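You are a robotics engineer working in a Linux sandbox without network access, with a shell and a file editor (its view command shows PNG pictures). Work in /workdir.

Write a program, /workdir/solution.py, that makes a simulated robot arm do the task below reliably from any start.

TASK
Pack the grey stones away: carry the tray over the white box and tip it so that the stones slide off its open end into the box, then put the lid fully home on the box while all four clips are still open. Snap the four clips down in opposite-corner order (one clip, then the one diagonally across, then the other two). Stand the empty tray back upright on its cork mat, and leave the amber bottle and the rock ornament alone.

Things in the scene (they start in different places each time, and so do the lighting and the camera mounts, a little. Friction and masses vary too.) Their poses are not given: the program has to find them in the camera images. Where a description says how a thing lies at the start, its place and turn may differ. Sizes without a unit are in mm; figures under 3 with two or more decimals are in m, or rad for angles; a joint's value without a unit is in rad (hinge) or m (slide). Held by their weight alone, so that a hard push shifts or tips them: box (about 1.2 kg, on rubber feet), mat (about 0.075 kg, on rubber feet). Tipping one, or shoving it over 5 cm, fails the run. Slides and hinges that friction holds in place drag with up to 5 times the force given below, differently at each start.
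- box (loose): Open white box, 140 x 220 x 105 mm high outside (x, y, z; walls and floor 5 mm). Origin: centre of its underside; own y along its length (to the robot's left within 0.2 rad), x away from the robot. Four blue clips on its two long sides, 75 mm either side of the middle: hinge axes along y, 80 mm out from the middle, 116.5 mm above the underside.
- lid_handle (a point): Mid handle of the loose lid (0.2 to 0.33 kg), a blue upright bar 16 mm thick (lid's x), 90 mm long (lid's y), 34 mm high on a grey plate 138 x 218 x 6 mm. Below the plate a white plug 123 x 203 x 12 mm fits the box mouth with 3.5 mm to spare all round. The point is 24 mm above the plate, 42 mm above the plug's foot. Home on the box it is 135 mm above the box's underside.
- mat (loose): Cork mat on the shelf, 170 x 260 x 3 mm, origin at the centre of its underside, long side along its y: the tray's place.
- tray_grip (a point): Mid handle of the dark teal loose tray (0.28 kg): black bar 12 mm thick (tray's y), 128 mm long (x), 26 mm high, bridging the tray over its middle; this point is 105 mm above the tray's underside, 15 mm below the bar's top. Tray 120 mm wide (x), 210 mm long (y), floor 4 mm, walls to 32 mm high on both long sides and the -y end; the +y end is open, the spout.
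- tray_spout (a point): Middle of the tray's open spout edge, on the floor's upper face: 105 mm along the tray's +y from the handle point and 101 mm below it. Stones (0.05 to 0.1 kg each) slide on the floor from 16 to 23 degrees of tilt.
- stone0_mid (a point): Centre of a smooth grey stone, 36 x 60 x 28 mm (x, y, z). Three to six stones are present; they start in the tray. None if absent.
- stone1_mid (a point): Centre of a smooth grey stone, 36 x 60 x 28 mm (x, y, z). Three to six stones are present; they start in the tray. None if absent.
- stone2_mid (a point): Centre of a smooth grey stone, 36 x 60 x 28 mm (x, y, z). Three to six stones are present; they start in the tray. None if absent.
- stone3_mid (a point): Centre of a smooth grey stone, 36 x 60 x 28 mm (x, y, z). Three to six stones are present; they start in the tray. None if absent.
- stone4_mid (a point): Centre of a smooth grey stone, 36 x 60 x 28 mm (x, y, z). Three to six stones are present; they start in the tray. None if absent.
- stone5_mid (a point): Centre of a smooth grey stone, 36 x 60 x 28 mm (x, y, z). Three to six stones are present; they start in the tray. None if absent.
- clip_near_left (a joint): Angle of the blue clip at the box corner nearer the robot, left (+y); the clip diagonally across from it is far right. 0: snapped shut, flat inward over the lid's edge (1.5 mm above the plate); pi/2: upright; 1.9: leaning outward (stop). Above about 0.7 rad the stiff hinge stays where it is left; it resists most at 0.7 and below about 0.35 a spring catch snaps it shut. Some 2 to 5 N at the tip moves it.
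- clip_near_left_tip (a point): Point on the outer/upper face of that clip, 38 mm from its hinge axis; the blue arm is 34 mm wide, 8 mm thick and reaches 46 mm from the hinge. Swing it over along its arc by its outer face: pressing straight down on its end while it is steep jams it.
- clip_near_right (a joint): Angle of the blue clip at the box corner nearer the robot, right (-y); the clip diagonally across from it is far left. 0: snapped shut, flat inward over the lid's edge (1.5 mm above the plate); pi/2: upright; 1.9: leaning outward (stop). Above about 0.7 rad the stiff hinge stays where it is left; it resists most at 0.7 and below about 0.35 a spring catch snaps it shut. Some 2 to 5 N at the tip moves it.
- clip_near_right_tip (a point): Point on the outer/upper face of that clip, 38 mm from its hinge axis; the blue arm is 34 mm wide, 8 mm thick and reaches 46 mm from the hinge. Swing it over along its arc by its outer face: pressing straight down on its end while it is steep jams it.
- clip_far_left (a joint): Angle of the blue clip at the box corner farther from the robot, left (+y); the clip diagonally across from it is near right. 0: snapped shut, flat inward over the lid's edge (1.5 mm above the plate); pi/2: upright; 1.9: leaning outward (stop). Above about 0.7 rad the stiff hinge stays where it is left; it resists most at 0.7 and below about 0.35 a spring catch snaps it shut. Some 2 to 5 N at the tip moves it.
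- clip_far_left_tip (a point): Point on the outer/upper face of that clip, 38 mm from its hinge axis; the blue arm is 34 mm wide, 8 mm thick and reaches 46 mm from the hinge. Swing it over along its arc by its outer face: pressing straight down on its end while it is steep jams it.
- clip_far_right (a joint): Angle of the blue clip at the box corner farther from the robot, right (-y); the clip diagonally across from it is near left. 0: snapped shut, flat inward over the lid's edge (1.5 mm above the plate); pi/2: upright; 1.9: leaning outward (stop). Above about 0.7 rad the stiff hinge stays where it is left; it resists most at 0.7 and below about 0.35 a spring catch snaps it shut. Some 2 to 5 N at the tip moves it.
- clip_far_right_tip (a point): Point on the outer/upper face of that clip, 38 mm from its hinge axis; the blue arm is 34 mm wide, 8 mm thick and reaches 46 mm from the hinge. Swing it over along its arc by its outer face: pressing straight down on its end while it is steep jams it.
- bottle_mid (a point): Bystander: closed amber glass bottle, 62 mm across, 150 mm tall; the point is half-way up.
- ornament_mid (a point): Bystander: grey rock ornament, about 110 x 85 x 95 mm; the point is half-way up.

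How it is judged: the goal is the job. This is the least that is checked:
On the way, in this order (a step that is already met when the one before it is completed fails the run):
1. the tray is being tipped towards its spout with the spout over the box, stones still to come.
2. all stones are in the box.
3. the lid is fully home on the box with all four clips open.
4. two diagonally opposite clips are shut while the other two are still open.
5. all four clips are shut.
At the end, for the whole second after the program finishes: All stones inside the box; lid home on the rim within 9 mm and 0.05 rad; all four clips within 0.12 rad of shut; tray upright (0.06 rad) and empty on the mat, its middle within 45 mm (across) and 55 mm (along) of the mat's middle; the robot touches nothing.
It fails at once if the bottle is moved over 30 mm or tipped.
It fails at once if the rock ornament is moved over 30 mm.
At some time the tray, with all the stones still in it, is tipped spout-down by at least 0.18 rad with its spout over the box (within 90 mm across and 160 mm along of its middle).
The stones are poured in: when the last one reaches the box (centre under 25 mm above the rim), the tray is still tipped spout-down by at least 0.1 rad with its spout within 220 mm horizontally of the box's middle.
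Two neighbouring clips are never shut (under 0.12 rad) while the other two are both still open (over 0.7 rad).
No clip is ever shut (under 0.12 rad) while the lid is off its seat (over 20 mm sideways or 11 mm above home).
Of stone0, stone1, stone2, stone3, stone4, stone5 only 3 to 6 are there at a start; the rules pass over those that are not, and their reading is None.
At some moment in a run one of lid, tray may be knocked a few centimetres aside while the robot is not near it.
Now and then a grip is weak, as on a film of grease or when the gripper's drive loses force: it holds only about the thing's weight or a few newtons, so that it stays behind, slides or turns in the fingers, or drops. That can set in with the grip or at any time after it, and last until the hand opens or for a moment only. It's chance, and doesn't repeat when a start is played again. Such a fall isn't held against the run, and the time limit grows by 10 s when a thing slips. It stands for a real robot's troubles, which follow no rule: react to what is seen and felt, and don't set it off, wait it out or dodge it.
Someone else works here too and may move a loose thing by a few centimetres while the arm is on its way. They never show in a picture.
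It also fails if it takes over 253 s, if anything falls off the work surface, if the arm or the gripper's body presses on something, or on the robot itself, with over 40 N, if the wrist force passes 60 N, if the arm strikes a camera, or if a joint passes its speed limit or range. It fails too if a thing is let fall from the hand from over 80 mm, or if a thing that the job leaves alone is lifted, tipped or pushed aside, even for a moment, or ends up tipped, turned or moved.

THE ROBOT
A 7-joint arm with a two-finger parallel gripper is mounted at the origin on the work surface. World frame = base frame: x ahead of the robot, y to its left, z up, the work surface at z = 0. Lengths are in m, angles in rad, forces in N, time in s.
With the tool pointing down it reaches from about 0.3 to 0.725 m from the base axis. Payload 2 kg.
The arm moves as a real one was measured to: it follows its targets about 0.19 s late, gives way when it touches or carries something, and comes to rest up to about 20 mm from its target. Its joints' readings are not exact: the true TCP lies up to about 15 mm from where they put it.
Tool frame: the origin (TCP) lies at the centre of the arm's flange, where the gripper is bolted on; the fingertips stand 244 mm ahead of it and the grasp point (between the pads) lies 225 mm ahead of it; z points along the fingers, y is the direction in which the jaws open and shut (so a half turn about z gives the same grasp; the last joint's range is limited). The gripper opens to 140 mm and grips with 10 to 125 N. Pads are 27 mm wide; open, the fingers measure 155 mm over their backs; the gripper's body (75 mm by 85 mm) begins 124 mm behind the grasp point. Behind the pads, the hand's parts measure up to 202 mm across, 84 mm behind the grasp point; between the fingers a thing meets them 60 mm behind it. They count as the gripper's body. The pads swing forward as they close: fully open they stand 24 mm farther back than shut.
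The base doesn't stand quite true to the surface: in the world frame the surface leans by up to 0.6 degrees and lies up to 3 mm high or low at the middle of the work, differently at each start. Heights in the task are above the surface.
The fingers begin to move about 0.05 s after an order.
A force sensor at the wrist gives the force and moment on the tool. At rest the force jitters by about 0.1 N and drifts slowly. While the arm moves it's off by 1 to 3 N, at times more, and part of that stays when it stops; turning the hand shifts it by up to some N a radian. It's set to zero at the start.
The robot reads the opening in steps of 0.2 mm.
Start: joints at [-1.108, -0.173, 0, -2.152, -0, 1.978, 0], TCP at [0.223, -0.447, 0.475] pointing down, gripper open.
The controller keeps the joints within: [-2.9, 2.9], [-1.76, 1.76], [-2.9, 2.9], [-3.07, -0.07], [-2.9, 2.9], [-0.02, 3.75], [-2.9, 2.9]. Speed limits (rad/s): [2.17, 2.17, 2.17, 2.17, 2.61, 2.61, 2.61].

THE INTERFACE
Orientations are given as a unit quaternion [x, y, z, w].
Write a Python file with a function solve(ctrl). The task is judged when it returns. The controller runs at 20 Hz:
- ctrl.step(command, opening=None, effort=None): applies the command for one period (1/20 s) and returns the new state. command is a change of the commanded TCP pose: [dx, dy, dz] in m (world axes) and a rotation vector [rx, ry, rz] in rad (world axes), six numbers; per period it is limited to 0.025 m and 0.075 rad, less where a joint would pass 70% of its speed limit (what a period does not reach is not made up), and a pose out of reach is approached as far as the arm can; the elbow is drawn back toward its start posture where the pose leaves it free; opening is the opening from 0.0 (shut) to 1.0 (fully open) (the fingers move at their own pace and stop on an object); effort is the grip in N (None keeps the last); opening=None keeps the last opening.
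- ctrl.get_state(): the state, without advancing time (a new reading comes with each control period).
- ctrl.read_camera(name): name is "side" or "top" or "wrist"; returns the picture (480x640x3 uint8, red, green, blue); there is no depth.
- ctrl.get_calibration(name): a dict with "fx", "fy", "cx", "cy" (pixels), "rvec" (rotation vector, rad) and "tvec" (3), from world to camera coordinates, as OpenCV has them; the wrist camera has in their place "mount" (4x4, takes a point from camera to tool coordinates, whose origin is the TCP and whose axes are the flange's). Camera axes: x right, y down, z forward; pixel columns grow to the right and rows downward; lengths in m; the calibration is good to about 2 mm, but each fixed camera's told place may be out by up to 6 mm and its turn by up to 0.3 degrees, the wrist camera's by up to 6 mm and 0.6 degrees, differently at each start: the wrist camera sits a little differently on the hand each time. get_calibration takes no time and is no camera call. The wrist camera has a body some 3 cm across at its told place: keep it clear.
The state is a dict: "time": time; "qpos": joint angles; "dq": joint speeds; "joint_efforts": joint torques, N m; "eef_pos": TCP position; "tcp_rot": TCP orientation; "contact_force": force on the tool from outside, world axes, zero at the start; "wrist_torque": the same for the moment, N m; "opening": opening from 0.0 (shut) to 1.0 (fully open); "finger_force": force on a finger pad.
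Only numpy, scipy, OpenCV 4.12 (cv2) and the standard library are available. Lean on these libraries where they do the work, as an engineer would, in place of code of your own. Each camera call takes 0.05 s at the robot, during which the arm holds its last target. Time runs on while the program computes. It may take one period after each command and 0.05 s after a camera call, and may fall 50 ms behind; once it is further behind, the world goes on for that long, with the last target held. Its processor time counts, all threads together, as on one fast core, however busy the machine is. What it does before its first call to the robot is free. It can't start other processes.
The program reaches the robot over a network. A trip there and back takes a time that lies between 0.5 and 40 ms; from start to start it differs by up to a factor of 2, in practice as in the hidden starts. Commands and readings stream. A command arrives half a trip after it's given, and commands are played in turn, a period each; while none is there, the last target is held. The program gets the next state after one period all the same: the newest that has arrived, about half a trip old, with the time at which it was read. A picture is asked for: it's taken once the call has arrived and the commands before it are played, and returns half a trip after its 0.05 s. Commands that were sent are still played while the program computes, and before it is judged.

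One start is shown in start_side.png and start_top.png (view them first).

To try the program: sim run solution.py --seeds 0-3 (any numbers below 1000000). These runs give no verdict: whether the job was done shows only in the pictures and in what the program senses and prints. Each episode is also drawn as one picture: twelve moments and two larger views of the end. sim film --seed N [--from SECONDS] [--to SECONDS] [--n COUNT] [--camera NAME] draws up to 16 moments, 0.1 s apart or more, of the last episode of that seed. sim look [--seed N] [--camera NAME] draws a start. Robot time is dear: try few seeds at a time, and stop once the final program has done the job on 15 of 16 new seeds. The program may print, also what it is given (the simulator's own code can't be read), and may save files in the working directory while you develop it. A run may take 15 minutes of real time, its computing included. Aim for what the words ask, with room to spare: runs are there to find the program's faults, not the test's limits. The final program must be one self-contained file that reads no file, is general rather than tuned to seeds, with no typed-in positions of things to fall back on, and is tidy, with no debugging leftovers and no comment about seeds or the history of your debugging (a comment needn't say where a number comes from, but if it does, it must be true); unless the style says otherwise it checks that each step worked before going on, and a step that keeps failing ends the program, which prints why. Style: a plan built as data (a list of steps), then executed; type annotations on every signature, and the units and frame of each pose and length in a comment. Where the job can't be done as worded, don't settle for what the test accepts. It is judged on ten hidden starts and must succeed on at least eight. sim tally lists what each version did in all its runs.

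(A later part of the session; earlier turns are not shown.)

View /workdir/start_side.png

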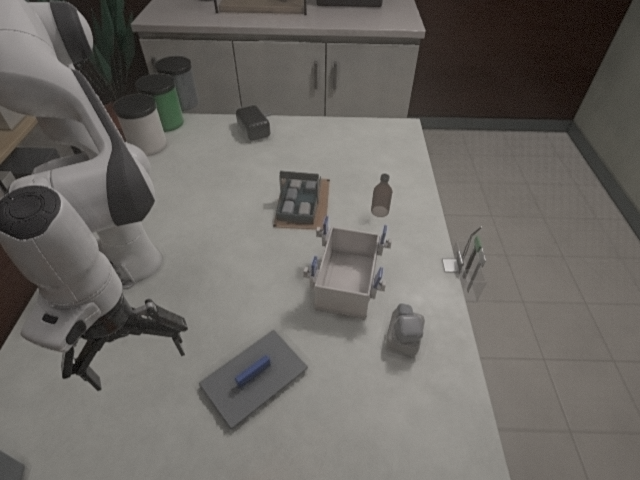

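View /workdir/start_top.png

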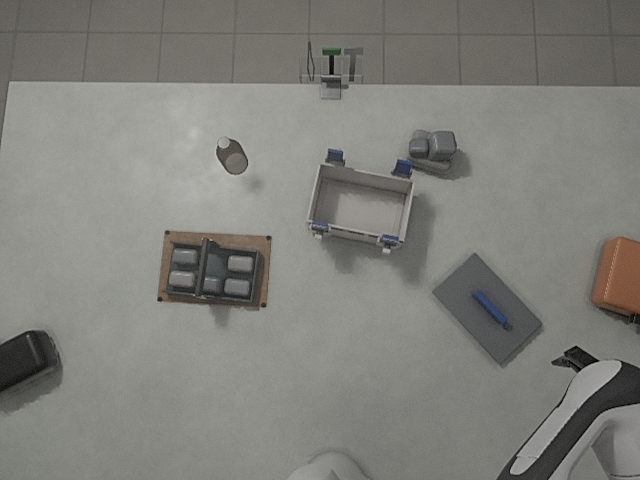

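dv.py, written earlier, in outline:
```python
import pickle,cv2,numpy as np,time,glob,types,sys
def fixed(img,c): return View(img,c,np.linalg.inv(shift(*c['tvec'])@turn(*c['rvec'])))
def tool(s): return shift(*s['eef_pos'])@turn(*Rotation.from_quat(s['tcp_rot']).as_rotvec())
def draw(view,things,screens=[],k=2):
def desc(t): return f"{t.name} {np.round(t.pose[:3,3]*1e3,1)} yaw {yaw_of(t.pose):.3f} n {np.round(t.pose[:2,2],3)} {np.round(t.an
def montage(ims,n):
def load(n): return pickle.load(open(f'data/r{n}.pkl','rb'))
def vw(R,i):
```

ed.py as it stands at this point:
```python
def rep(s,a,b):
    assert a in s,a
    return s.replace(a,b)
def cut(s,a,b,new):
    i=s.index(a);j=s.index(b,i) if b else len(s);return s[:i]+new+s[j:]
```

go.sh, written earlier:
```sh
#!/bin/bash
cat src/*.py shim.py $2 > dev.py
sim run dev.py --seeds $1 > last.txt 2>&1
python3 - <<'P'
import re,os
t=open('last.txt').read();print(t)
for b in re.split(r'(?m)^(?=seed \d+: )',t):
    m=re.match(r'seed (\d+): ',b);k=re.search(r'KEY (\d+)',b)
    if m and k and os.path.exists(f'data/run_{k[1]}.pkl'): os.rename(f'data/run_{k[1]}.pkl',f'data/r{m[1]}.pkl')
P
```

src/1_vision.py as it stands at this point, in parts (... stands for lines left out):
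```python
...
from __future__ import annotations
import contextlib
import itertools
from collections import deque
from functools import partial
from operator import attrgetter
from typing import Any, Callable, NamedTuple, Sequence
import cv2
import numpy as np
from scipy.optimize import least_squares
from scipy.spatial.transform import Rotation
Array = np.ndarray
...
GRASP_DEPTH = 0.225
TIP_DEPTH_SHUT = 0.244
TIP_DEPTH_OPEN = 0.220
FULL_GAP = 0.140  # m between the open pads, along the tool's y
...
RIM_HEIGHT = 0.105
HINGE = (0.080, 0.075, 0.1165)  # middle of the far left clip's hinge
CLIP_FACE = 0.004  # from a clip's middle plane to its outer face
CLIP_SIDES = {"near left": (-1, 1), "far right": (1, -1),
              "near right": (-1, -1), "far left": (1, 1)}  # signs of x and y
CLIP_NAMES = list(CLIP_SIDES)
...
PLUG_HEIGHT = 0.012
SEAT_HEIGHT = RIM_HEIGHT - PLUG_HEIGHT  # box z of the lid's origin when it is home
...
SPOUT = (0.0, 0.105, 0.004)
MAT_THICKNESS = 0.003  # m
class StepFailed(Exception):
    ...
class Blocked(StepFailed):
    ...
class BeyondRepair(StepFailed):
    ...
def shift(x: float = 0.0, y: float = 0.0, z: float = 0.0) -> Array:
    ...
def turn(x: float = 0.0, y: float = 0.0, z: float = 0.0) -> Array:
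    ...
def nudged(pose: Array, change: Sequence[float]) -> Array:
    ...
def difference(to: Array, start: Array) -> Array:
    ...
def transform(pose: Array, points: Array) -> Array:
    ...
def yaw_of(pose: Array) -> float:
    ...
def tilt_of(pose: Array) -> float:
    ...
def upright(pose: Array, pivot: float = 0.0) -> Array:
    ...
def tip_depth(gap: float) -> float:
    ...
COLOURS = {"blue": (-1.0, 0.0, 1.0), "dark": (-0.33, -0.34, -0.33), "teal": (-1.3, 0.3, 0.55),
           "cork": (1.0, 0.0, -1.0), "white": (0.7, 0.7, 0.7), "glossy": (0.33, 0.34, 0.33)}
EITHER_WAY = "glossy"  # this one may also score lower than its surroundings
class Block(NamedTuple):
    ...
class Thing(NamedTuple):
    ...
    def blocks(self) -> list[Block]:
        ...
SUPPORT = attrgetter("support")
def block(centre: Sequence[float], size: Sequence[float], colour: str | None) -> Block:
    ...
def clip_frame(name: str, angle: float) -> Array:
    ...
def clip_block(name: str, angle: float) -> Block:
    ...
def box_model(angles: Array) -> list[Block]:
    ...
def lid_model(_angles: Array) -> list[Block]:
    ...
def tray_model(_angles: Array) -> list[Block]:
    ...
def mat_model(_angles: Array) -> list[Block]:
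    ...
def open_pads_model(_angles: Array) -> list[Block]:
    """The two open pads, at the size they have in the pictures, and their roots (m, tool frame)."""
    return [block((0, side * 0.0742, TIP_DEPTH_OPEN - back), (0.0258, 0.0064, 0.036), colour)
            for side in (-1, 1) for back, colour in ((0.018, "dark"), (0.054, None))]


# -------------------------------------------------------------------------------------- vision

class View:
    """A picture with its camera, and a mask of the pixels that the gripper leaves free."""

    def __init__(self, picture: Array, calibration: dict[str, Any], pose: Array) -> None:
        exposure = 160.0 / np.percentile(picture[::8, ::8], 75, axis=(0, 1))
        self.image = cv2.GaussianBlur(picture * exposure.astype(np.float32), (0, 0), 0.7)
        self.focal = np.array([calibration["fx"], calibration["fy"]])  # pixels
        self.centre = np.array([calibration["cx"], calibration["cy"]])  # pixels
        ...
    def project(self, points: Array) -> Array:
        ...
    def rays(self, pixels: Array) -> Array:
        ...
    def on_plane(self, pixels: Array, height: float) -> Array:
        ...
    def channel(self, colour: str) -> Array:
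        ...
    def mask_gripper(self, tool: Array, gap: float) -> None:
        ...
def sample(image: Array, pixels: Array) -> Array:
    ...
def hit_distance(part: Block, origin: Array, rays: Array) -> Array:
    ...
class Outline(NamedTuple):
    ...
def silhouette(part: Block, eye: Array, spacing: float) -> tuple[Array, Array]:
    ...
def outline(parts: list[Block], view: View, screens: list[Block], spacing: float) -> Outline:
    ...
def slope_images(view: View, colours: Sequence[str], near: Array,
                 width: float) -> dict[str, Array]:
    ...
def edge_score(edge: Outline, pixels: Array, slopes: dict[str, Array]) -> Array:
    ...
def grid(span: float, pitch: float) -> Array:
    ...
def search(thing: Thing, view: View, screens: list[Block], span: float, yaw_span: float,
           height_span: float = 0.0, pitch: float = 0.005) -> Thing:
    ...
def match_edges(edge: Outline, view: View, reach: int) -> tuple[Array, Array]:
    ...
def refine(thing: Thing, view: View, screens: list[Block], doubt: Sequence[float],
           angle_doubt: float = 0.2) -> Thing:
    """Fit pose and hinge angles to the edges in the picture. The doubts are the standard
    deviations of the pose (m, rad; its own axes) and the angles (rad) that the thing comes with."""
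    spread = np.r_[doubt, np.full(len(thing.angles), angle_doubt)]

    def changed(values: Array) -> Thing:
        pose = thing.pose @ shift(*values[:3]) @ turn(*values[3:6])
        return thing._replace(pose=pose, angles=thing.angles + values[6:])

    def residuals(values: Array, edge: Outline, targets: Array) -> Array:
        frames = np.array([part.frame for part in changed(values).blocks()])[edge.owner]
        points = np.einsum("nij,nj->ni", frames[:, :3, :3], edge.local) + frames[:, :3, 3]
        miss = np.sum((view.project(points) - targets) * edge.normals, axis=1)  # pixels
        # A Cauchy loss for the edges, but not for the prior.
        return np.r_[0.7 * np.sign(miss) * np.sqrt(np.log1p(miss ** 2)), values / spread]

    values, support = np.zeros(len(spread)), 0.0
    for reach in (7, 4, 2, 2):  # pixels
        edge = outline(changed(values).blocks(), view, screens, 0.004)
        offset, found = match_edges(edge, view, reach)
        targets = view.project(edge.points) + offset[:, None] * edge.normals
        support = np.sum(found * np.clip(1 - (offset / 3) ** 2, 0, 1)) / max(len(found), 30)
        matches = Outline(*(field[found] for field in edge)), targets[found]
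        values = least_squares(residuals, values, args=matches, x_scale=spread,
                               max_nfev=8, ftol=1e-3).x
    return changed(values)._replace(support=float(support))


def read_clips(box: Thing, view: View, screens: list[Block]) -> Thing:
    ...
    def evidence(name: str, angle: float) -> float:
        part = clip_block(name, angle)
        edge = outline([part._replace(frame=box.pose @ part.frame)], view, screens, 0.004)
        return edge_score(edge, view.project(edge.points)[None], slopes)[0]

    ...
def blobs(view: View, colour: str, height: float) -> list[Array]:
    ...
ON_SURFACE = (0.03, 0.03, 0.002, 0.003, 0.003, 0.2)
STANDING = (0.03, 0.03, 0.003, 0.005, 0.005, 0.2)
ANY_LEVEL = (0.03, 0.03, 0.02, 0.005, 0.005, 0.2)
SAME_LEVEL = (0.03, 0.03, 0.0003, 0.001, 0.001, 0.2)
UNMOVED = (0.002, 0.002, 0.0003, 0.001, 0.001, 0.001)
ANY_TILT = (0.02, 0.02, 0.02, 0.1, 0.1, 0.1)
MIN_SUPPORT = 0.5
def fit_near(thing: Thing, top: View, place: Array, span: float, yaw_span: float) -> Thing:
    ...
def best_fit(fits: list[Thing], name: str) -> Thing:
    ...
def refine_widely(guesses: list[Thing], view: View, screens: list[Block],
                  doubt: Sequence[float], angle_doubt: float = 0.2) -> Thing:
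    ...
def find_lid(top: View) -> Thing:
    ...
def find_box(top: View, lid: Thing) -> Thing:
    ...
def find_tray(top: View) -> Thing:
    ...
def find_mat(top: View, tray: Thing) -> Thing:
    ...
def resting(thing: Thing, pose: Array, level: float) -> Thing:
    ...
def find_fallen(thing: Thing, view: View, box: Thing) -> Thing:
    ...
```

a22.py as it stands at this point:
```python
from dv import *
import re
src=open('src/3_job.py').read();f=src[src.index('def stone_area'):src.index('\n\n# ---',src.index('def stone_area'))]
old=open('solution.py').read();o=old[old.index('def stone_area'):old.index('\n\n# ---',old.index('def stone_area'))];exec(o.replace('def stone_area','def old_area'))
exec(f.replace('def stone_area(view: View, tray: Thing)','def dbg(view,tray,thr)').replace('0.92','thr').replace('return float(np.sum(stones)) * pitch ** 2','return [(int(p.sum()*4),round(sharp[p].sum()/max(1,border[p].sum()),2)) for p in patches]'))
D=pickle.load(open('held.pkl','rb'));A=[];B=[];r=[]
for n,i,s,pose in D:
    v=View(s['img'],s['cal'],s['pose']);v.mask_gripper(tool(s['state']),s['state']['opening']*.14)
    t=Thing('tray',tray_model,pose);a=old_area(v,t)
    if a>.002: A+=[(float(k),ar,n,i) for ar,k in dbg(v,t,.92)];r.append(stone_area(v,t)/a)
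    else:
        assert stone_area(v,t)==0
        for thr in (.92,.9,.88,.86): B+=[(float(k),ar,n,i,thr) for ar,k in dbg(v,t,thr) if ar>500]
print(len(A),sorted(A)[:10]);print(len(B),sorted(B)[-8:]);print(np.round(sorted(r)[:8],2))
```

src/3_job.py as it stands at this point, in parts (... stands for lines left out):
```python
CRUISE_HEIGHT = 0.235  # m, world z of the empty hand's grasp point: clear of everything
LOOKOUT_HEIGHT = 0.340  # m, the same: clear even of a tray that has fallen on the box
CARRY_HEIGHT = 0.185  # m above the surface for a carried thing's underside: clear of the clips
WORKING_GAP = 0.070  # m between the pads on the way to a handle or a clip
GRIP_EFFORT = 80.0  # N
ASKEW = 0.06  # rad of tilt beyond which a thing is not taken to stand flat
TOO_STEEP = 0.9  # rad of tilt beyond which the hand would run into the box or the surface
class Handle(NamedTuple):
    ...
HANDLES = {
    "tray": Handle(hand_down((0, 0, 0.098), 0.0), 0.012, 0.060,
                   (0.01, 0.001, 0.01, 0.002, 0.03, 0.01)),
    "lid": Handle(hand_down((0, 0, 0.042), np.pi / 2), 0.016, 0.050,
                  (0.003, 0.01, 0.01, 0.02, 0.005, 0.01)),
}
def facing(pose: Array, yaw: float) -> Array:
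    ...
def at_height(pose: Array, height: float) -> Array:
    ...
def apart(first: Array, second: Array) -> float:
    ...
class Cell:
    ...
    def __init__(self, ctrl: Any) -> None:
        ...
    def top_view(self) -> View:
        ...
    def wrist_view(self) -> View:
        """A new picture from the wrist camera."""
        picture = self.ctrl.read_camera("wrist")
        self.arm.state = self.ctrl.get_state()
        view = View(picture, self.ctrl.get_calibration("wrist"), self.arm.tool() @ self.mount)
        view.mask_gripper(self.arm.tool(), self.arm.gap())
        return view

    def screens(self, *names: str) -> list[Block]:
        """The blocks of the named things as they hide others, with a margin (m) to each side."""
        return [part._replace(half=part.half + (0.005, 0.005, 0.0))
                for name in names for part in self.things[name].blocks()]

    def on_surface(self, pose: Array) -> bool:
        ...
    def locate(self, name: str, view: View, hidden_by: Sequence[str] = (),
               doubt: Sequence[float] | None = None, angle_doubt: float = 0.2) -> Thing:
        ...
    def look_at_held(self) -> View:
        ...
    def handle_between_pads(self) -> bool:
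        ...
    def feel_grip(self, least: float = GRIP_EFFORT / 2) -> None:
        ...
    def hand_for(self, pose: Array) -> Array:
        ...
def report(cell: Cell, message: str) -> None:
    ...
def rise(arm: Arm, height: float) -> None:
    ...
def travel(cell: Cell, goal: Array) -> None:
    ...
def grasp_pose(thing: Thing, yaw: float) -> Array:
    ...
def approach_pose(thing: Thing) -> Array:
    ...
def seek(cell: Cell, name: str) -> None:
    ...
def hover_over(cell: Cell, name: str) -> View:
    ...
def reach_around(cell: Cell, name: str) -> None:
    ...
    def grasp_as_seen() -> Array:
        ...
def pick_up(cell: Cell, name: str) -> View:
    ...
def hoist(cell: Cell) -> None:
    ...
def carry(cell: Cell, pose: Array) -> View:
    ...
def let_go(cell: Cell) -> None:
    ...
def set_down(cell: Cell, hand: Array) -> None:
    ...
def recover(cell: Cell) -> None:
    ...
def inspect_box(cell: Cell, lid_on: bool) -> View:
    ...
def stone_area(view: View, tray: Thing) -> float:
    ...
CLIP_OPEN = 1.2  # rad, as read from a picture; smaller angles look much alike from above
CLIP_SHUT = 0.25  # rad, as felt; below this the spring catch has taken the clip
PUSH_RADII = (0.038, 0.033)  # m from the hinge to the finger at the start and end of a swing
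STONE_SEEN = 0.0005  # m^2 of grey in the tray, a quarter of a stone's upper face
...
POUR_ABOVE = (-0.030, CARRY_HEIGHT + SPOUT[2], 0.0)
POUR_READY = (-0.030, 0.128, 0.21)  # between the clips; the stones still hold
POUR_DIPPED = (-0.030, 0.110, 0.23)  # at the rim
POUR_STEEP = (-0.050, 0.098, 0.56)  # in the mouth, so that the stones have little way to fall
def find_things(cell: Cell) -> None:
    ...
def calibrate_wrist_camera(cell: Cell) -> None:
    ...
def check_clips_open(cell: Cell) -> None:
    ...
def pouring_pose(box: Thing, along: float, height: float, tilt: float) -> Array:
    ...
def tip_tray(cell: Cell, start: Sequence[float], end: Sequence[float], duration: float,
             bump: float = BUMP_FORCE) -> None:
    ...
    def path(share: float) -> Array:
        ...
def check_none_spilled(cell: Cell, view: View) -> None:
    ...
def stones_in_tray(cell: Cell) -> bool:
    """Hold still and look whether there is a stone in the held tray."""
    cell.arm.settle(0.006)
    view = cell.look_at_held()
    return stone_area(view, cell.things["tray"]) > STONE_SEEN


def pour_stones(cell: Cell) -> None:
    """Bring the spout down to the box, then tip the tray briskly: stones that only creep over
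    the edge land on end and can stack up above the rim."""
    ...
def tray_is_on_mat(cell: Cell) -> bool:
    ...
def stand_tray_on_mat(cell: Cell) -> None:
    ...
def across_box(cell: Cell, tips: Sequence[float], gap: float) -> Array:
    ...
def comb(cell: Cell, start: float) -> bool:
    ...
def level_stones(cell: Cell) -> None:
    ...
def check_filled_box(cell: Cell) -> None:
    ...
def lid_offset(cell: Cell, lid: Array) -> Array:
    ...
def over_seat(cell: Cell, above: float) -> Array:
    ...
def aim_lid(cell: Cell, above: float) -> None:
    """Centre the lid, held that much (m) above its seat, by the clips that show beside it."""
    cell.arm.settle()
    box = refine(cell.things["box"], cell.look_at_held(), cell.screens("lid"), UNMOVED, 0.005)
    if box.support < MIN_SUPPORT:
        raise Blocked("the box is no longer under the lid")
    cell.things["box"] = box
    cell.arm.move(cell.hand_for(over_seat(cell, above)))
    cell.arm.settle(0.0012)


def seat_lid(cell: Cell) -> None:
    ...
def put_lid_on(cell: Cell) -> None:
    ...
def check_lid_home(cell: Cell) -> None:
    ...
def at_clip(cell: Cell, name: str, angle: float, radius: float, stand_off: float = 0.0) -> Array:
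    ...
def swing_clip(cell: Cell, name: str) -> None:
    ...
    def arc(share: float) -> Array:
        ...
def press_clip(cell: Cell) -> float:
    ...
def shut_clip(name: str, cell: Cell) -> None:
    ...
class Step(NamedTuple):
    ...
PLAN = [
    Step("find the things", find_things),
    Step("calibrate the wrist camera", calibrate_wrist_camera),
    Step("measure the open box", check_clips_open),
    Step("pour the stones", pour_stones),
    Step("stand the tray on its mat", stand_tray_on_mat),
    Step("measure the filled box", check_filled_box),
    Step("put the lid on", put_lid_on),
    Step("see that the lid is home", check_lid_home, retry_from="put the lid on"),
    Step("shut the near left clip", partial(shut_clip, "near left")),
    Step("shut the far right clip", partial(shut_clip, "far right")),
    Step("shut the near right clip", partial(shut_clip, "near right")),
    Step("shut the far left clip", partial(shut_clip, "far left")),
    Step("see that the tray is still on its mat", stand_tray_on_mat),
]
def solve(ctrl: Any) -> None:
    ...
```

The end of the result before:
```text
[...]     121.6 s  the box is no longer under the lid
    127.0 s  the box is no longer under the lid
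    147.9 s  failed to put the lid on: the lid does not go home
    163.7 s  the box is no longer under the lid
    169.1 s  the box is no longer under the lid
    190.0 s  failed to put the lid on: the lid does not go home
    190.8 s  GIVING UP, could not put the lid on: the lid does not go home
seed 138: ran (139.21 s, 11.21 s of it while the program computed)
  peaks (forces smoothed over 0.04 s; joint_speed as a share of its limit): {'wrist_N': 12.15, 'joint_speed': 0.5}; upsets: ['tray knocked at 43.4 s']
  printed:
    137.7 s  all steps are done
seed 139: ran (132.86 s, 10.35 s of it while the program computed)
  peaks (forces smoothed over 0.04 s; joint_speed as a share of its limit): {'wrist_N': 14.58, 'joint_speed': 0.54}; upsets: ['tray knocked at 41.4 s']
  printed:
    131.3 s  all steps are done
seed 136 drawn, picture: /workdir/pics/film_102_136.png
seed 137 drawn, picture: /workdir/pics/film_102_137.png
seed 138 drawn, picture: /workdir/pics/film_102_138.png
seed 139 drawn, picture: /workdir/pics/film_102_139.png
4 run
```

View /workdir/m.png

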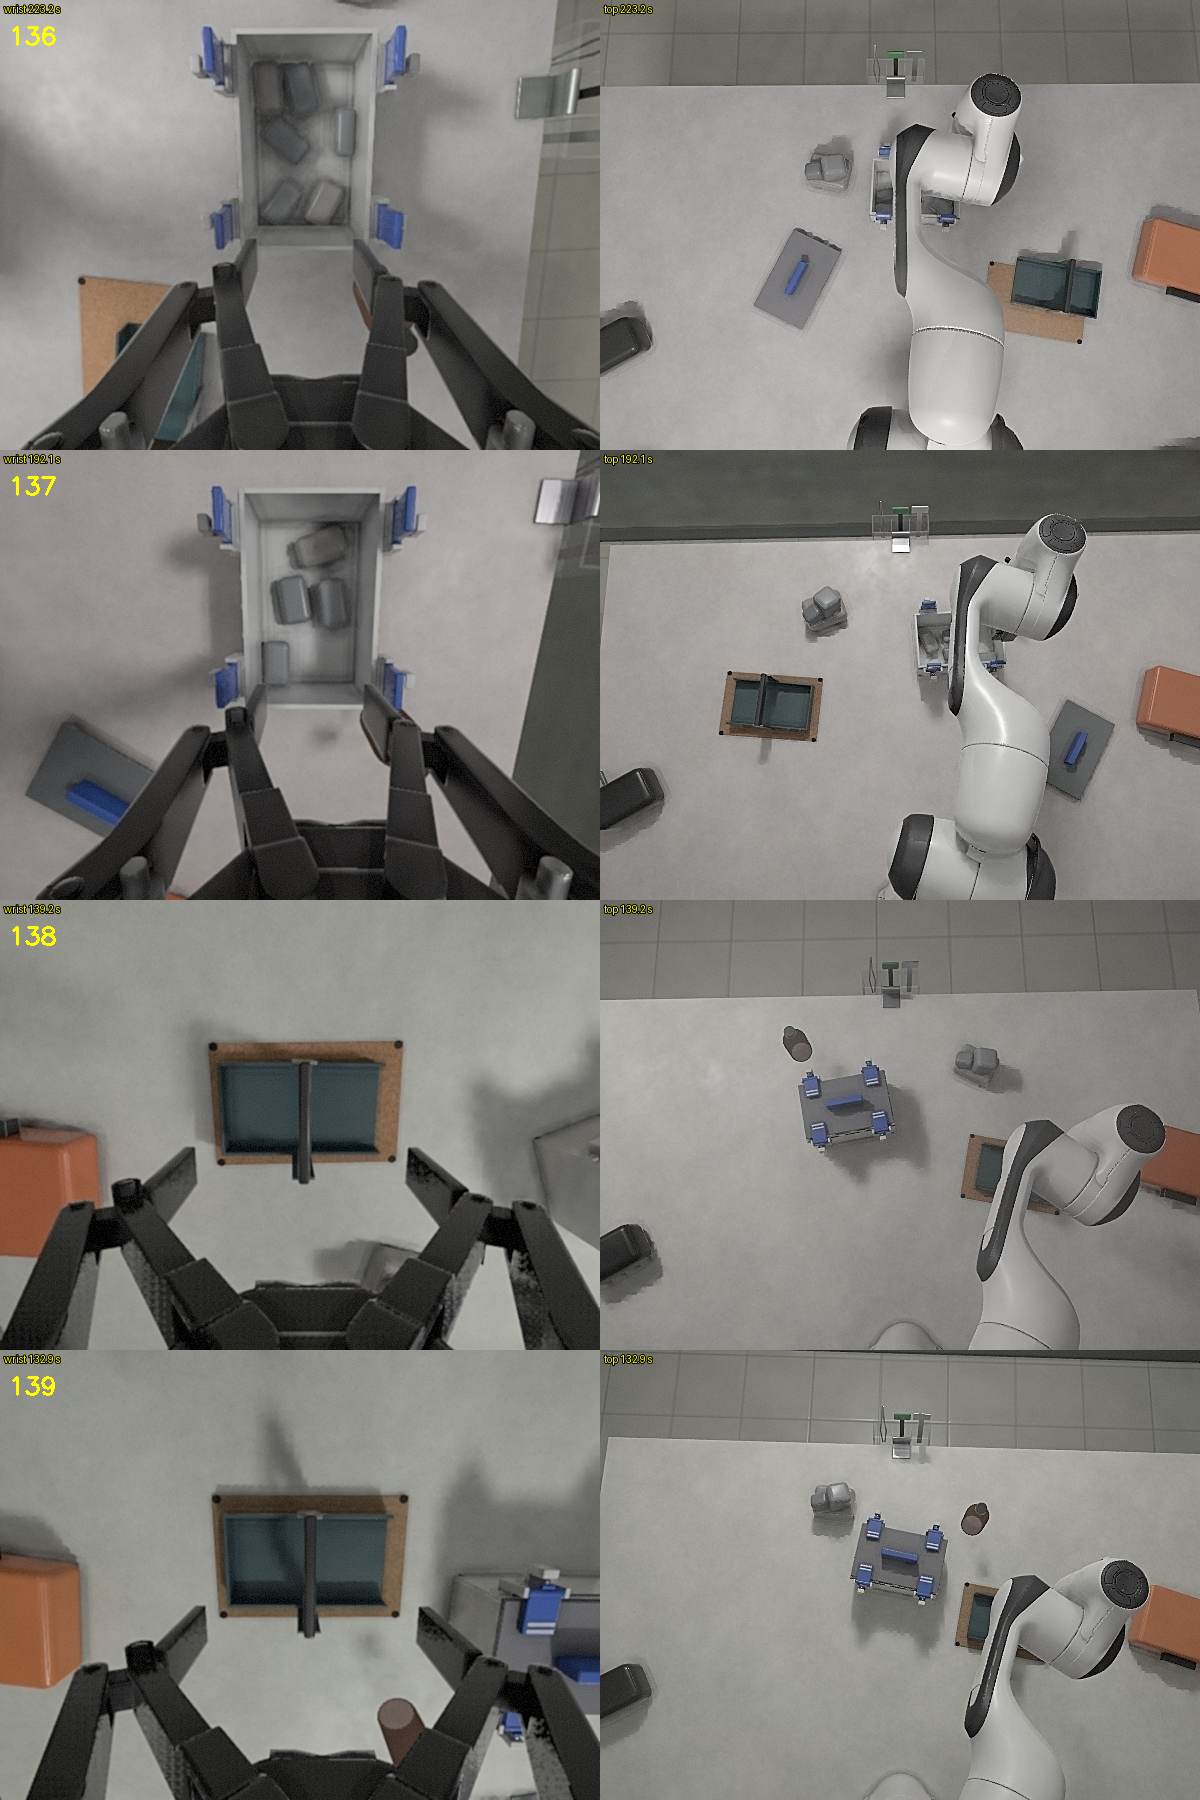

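```bash
cd /workdir && cat > l.py <<'P'
PLAN[:]=PLAN[:3]+PLAN[5:8]
def aim_lid(cell, above):
    cell.arm.settle()
    v=cell.look_at_held()
    box = refine(cell.things["box"], v, cell.screens("lid"), UNMOVED, 0.005)
    print('aim',v.id,above,round(box.support,2),len(outline(box.blocks(),v,cell.screens("lid"),.004).points),np.round(difference(box.pose, cell.things["box"].pose)[:2] * 1e3, 1),box.angles.round(2))
    if box.support >= MIN_SUPPORT: cell.things["box"] = box
    cell.arm.move(cell.hand_for(over_seat(cell, above)))
    cell.arm.settle(0.0012)
P
./go.sh 136-137 l.py; python3 - <<'P'
from dv import *
ims=[]
for n in (136,137):
    R=load(n);F={f[:2]:f for f in R['fits']}
    for (i,m),f in F.items():
        if m=='box' and (i,'lid') in F and i>2 and R['shots'][i]['state']['opening']<.2:
            v=vw(R,i);S=[p._replace(half=p.half+(.005,.005,0)) for p in th(F[i,'lid']).blocks()]
            ims.append(draw(v,[th(f)],S)[160:760,300:1000])
montage(ims,2)
P
```

View /workdir/m.png

```text
seed 136: ran (39.11 s, 4.86 s of it while the program computed)
  peaks (forces smoothed over 0.04 s; joint_speed as a share of its limit): {'wrist_N': 5.08, 'joint_speed': 0.23}; upsets: ['box was moved 29 mm at 8.9 s']
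  printed:
      0.0 s  done: find the things
      8.1 s  done: calibrate the wrist camera
      9.7 s  done: measure the open box
     11.6 s  done: measure the filled box
    aim 8 0.066 0.33 10 [-0.8  1.6] [1.51 1.65 1.53 1.46]
    aim 9 0.04 0.84 36 [-0.2  2.4] [1.51 1.65 1.53 1.47]
     35.5 s  done: put the lid on
     36.9 s  done: see that the lid is home
     36.9 s  all steps are done
    KEY 217470
seed 137: ran (37.27 s, 4.98 s of it while the program computed)
  peaks (forces smoothed over 0.04 s; joint_speed as a share of its limit): {'wrist_N': 6.43, 'joint_speed': 0.5}; upsets: ['box was moved 26 mm at 6.7 s']
  printed:
      0.0 s  done: find the things
      8.1 s  done: calibrate the wrist camera
      9.8 s  done: measure the open box
     11.7 s  done: measure the filled box
    aim 8 0.066 0.3 10 [-0.4  0.8] [1.51 1.53 1.64 1.49]
    aim 9 0.04 0.77 38 [0.1 1.8] [1.51 1.53 1.64 1.49]
     34.1 s  done: put the lid on
     35.5 s  done: see that the lid is home
     35.5 s  all steps are done
    KEY 421284
seed 136 drawn, picture: /workdir/pics/film_104_136.png
seed 137 drawn, picture: /workdir/pics/film_104_137.png
2 run
```

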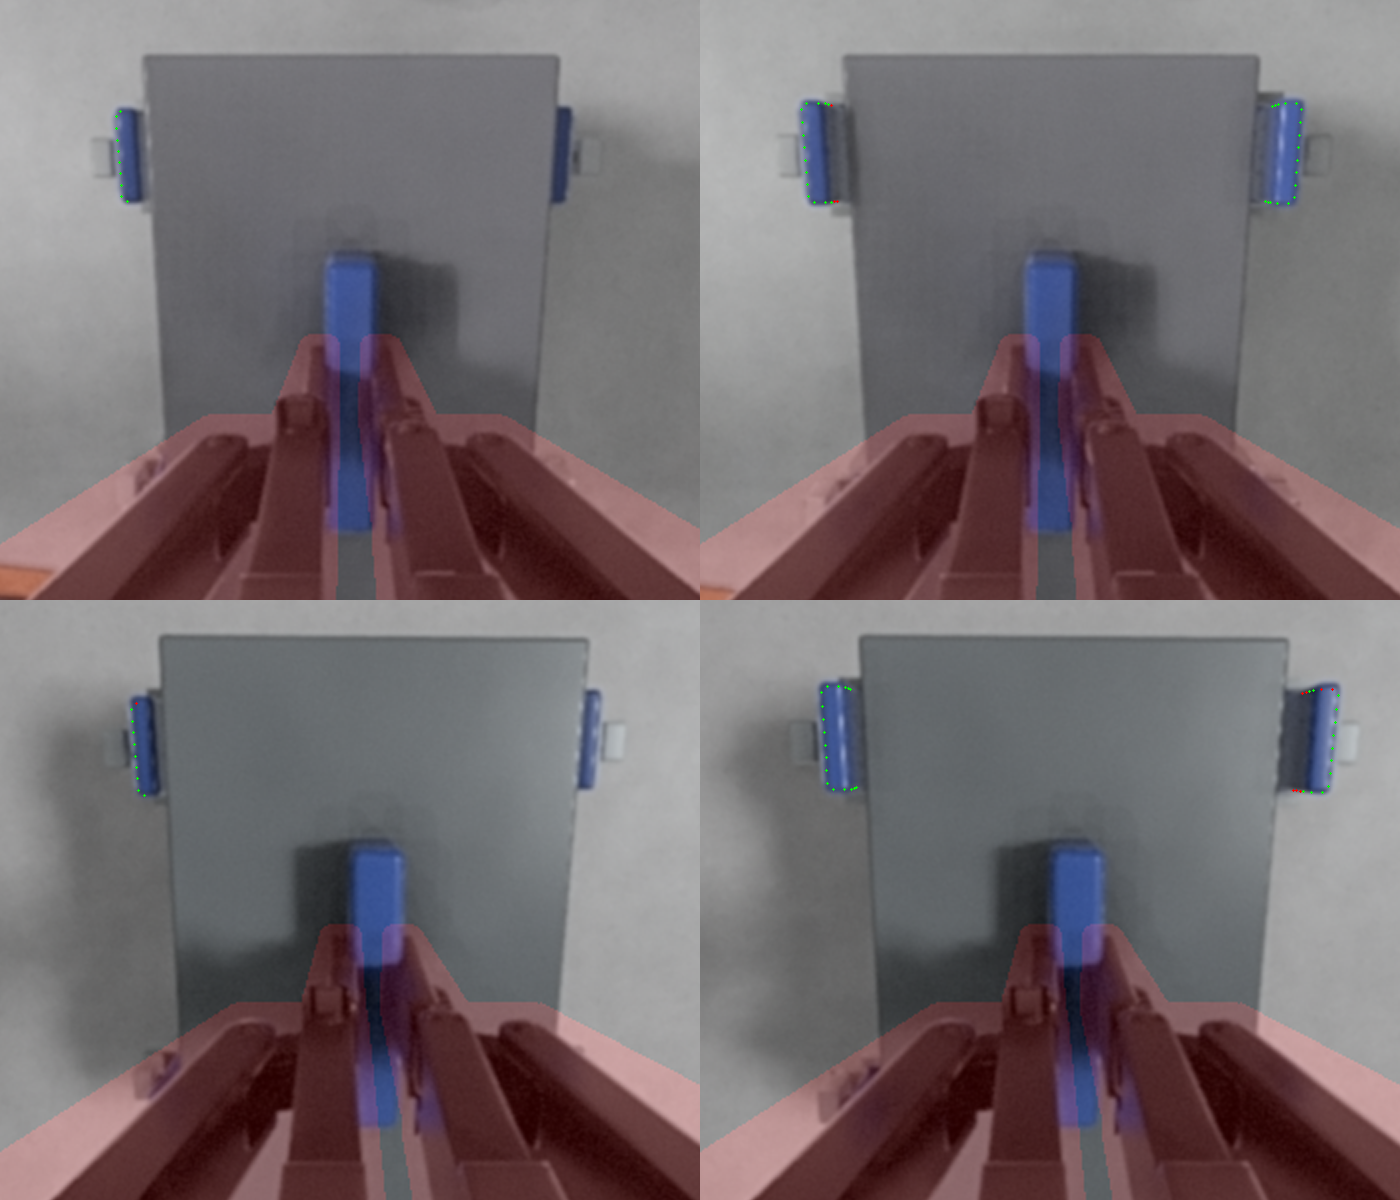

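```bash
cd /workdir && cat > a25.py <<'P'
from dv import *
from collections import defaultdict
K=defaultdict(list)
for n in [1,2,3,5,6,7,8,9,10,11,104,105,114,127,136,137]:
    R=load(n);F={f[:2]:f for f in R['fits']}
    for (i,m),f in F.items():
        s=R['shots'][i]
        if 'mount' not in s['cal'] or m not in MODELS: continue
        o=s['state']['opening'];T=tool(s['state']);z=(T@shift(z=.225))[2,3]
        kind=(m,'shut' if o<.2 else 'half' if o<.7 else 'open','low' if z<.17 else 'high','tilt' if tilt_of(T@DOWN)>.15 else '',*sorted(k[1] for k in F if k[0]==i and k[1]!=m))
        v=vw(R,i);S=[Block(*b) for b in f[5]]
        K[kind].append((round(f[4],2),len(outline(th(f).blocks(),v,S,.004).points),n))
        if m=='box' and o<.2 and (i,'lid') in F and apart(f[2],F[i,'lid'][2])<.01:
            row=[]
            for mg in (0,.002,.005):
                S=[p._replace(half=p.half+(mg,mg,0)) for p in th(F[i,'lid']).blocks()];b=refine(th(f),v,S,UNMOVED,.005)
                row.append((len(outline(b.blocks(),v,S,.004).points),round(b.support,2),np.round(difference(b.pose,f[2])[:2]*1e3,1).tolist()))
            print(n,i,round(F[i,'lid'][2][2,3]-f[2][2,3]-.093,3),row)
for k,v in sorted(K.items()): print(k,len(v),'worst',sorted(v)[:4],'fewest',min(x[1] for x in v))
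P
python3 a25.py
```

```text
1 33 0.065 [(36, 0.81, [-0.0, 0.0]), (32, 0.89, [-0.0, 0.2]), (28, 0.87, [-0.0, 0.1])]
1 34 0.04 [(60, 0.57, [-0.0, 0.1]), (52, 0.66, [0.0, 0.1]), (44, 0.78, [0.0, 0.1])]
2 20 0.066 [(48, 0.0, [0.0, 0.0]), (44, 0.0, [0.0, 0.0]), (38, 0.0, [0.0, 0.0])]
2 22 0.066 [(54, 0.88, [-0.3, 0.0]), (48, 0.9, [-0.1, -0.0]), (38, 0.89, [0.0, -0.1])]
2 23 0.02 [(93, 0.63, [-0.0, -0.7]), (80, 0.67, [-0.4, -0.6]), (66, 0.6, [0.9, -0.9])]
3 27 0.064 [(52, 0.72, [-0.4, 1.1]), (45, 0.81, [0.1, 1.1]), (37, 0.84, [0.3, 1.0])]
3 28 0.021 [(88, 0.68, [0.5, -0.7]), (78, 0.76, [0.5, -0.7]), (64, 0.74, [0.9, -0.7])]
5 20 0.063 [(38, 0.76, [0.0, 1.2]), (31, 0.84, [-0.0, 1.3]), (22, 0.67, [0.1, 1.2])]
5 21 0.02 [(122, 0.52, [-0.6, -0.8]), (80, 0.61, [-0.6, -1.1]), (64, 0.76, [-0.6, -1.1])]
6 17 0.065 [(39, 0.9, [0.0, 0.1]), (34, 0.92, [0.0, 0.0]), (28, 0.87, [0.0, -0.1])]
6 18 0.04 [(60, 0.67, [-0.0, 0.0]), (54, 0.74, [-0.0, 0.1]), (45, 0.83, [0.0, 0.0])]
7 17 0.064 [(44, 0.88, [0.0, -0.0]), (38, 0.97, [0.0, -0.0]), (32, 0.97, [0.0, 0.0])]
7 18 0.04 [(63, 0.79, [-0.0, -0.1]), (56, 0.87, [-0.0, -0.0]), (50, 0.94, [-0.0, 0.0])]
8 23 0.064 [(28, 0.87, [-0.0, -0.0]), (24, 0.78, [0.0, -0.0]), (20, 0.66, [0.0, 0.1])]
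8 24 0.04 [(60, 0.59, [0.0, -0.1]), (50, 0.71, [0.0, -0.1]), (38, 0.81, [0.0, -0.0])]
9 23 0.063 [(40, 0.0, [0.0, 0.0]), (34, 0.0, [0.0, 0.0]), (28, 0.0, [0.0, 0.0])]
9 25 0.065 [(48, 0.68, [-0.0, 0.4]), (43, 0.72, [-0.0, 0.2]), (35, 0.78, [-0.0, 0.2])]
9 26 0.041 [(60, 0.71, [-0.1, 0.3]), (55, 0.77, [-0.0, 0.2]), (46, 0.82, [-0.0, 0.1])]
10 17 0.066 [(46, 0.86, [-0.0, -0.0]), (41, 0.93, [0.0, 0.1]), (32, 0.96, [-0.0, 0.0])]
10 18 0.039 [(64, 0.76, [-0.0, -0.0]), (60, 0.81, [-0.0, 0.0]), (52, 0.9, [-0.0, 0.0])]
11 29 0.067 [(44, 0.94, [-0.1, -0.1]), (36, 0.96, [-0.0, 0.0]), (30, 0.97, [0.0, 0.2])]
11 30 0.04 [(60, 0.76, [0.0, 0.1]), (51, 0.88, [0.0, 0.1]), (44, 0.94, [0.0, 0.0])]
114 8 0.063 [(36, 0.92, [0.0, 0.1]), (32, 0.95, [0.0, 0.1]), (28, 0.89, [0.0, 0.3])]
114 9 0.04 [(62, 0.75, [0.0, 0.3]), (54, 0.84, [0.0, 0.2]), (44, 0.92, [0.0, 0.0])]
127 8 0.063 [(42, 0.71, [0.0, 0.2]), (36, 0.83, [0.0, 0.2]), (26, 0.81, [0.0, 0.1])]
127 9 0.04 [(62, 0.62, [-0.0, 0.0]), (56, 0.69, [-0.0, 0.0]), (46, 0.8, [-0.0, 0.0])]
136 8 0.063 [(28, 0.76, [0.5, 0.1]), (24, 0.74, [0.5, 0.3]), (10, 0.33, [-0.0, 0.4])]
136 9 0.04 [(58, 0.62, [-0.0, 0.3]), (46, 0.77, [-0.0, 0.2]), (36, 0.86, [0.0, 0.1])]
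137 8 0.065 [(29, 0.74, [0.5, 1.1]), (23, 0.7, [0.5, 1.1]), (10, 0.31, [-0.0, 0.4])]
137 9 0.039 [(58, 0.56, [0.0, 0.2]), (49, 0.67, [0.0, 0.2]), (38, 0.78, [-0.0, 0.1])]
('box', 'open', 'high', '') 30 worst [(0.76, 514, 6), (0.78, 512, 105), (0.79, 515, 5), (0.8, 524, 1)] fewest 497
('box', 'open', 'high', '', 'lid') 54 worst [(0.55, 266, 3), (0.61, 221, 5), (0.62, 224, 5), (0.65, 234, 5)] fewest 168
('box', 'shut', 'high', '', 'lid') 32 worst [(0.0, 28, 9), (0.0, 48, 2), (0.3, 10, 137), (0.33, 10, 136)] fewest 10
('box', 'shut', 'high', '', 'tray') 13 worst [(0.7, 352, 6), (0.74, 342, 5), (0.76, 300, 3), (0.79, 353, 105)] fewest 300
('box', 'shut', 'high', 'tilt', 'tray') 13 worst [(0.57, 347, 2), (0.73, 351, 3), (0.76, 329, 105), (0.77, 327, 5)] fewest 327
('box', 'shut', 'low', '', 'lid') 3 worst [(0.5, 123, 5), (0.52, 122, 2), (0.53, 89, 3)] fewest 89
('lid', 'half', 'high', '') 38 worst [(0.67, 190, 9), (0.67, 227, 114), (0.67, 235, 6), (0.68, 198, 3)] fewest 102
('lid', 'half', 'low', '') 31 worst [(0.7, 189, 2), (0.77, 161, 5), (0.78, 185, 9), (0.79, 176, 9)] fewest 161
('lid', 'open', 'high', '') 18 worst [(0.57, 248, 1), (0.81, 248, 6), (0.83, 244, 5), (0.85, 244, 9)] fewest 228
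('lid', 'open', 'high', '', 'box') 54 worst [(0.8, 220, 114), (0.81, 220, 114), (0.83, 212, 114), (0.85, 228, 114)] fewest 192
('lid', 'shut', 'high', '') 1 worst [(0.94, 133, 11)] fewest 133
('lid', 'shut', 'high', '', 'box') 32 worst [(0.83, 132, 6), (0.84, 127, 137), (0.84, 130, 137), (0.84, 133, 2)] fewest 127
('lid', 'shut', 'low', '') 18 worst [(0.8, 127, 5), (0.81, 132, 3), (0.82, 127, 5), (0.82, 133, 6)] fewest 127
('lid', 'shut', 'low', '', 'box') 3 worst [(0.86, 138, 3), (0.9, 128, 5), (0.92, 134, 2)] fewest 128
('mat', 'open', 'high', '', 'tray') 24 worst [(0.8, 149, 2), (0.9, 135, 1), (0.9, 164, 8), (0.91, 135, 5)] fewest 134
('mat', 'shut', 'high', '', 'tray') 16 worst [(0.9, 96, 6), (0.9, 97, 8), (0.9, 100, 11), (0.9, 102, 3)] fewest 96
('pads', 'open', 'high', '') 16 worst [(0.92, 52, 9), (0.97, 52, 5), (0.98, 52, 2), (0.99, 52, 1)] fewest 52
('tray', 'half', 'high', '') 1 worst [(0.82, 220, 105)] fewest 220
('tray', 'half', 'high', 'tilt') 1 worst [(0.77, 210, 11)] fewest 210
('tray', 'half', 'low', '') 37 worst [(0.71, 213, 3), (0.72, 218, 1), (0.72, 220, 3), (0.75, 227, 3)] fewest 210
('tray', 'half', 'low', 'tilt') 1 worst [(0.74, 222, 11)] fewest 222
('tray', 'open', 'high', '') 21 worst [(0.72, 255, 3), (0.76, 188, 11), (0.76, 257, 3), (0.83, 263, 2)] fewest 188
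('tray', 'open', 'high', '', 'mat') 24 worst [(0.74, 267, 3), (0.79, 252, 3), (0.81, 196, 3), (0.85, 260, 5)] fewest 195
('tray', 'open', 'high', 'tilt') 1 worst [(0.76, 246, 11)] fewest 246
('tray', 'shut', 'high', '') 2 worst [(0.78, 183, 105), (0.84, 194, 104)] fewest 183
('tray', 'shut', 'high', '', 'box') 13 worst [(0.76, 191, 104), (0.77, 199, 11), (0.79, 188, 2), (0.82, 190, 1)] fewest 186
('tray', 'shut', 'high', '', 'mat') 16 worst [(0.82, 198, 11), (0.85, 200, 2), (0.87, 194, 1), (0.91, 199, 2)] fewest 190
('tray', 'shut', 'high', 'tilt') 13 worst [(0.78, 198, 11), (0.78, 203, 11), (0.82, 191, 5), (0.84, 193, 1)] fewest 191
('tray', 'shut', 'high', 'tilt', 'box') 13 worst [(0.78, 188, 5), (0.78, 197, 11), (0.8, 192, 1), (0.82, 191, 11)] fewest 187
('tray', 'shut', 'low', '') 25 worst [(0.69, 206, 3), (0.72, 191, 3), (0.74, 195, 3), (0.81, 192, 1)] fewest 184
```

```bash
cd /workdir && python3 - <<'P'
from ed import *
p='src/1_vision.py';s=open(p).read()
s=rep(s,"""class View:
""","""EDGE_SPACING = 0.004  # m between the outline points of a fine fit
ENOUGH_POINTS = 30  # an outline with fewer points cannot have full support


class View:
""")
s=rep(s,"view, screens, 0.004)","view, screens, EDGE_SPACING)")
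s=rep(s,"""        support = np.sum(found * np.clip(1 - (offset / 3) ** 2, 0, 1)) / max(len(found), 30)
""","""        agreement = found * np.clip(1 - (offset / 3) ** 2, 0, 1)
        support = agreement.sum() / max(len(found), ENOUGH_POINTS)
""")
open(p,'w').write(s)
p='src/3_job.py';s=open(p).read()
s=rep(s,"def screens(self, *names: str) ->","def screens(self, *names: str, margin: float = 0.005) ->")
s=rep(s,"part.half + (0.005, 0.005, 0.0)","part.half + (margin, margin, 0.0)")
s=rep(s,"""    box = refine(cell.things["box"], cell.look_at_held(), cell.screens("lid"), UNMOVED, 0.005)
    if box.support < MIN_SUPPORT:
""","""    view = cell.look_at_held()
    screens = cell.screens("lid", margin=0.002)
    box = refine(cell.things["box"], view, screens, UNMOVED, 0.005)
    # The lid hides most of an upright clip: the less there is to see, the less support is asked.
    visible = len(outline(box.blocks(), view, screens, EDGE_SPACING).points)
    if box.support < np.interp(visible, (ENOUGH_POINTS / 5, ENOUGH_POINTS), (0.0, 0.4)):
""")
open(p,'w').write(s)
P
cat > a26.py <<'P'
from dv import *
for n in [2,3,5,6,9,127]:
    R=load(n);F={f[:2]:f for f in R['fits']};out=[]
    for (i,m),f in F.items():
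        if m!='box' or i<3: continue
        o=R['shots'][i]['state']['opening'];v=vw(R,i);c=Cell.__new__(Cell);c.things={k[1]:th(g) for k,g in F.items() if k[0]==i}
        if o>.9 and 'lid' in c.things:
            c.things['box']=read_clips(c.things['box'],v,c.screens('lid'));out.append(('closed',round(c.locate('box',v,['lid'],SAME_LEVEL).support,2)))
        elif o<.2 and 'tray' in c.things: out.append(('pour',round(c.locate('box',v,['tray'],angle_doubt=.01).support,2)))
    print(n,out)
P
python3 a26.py
```

```text
2 [('pour', 0.91), ('pour', 0.88), ('closed', 0.92), ('closed', 0.89), ('closed', 0.88), ('closed', 0.88), ('closed', 0.85)]
3 [('pour', 0.84), ('pour', 0.84), ('closed', 0.9), ('closed', 0.72), ('closed', 0.85), ('closed', 0.74), ('closed', 0.83)]
5 [('pour', 0.78), ('pour', 0.75), ('closed', 0.8), ('closed', 0.84), ('closed', 0.83), ('closed', 0.83), ('closed', 0.83)]
6 [('pour', 0.7), ('pour', 0.8), ('closed', 0.86), ('closed', 0.86), ('closed', 0.83), ('closed', 0.83), ('closed', 0.81)]
9 [('pour', 0.8), ('pour', 0.81), ('closed', 0.76), ('closed', 0.85), ('closed', 0.83), ('closed', 0.82), ('closed', 0.86)]
127 [('closed', 0.87), ('closed', 0.83), ('closed', 0.8), ('closed', 0.75), ('closed', 0.75)]
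```

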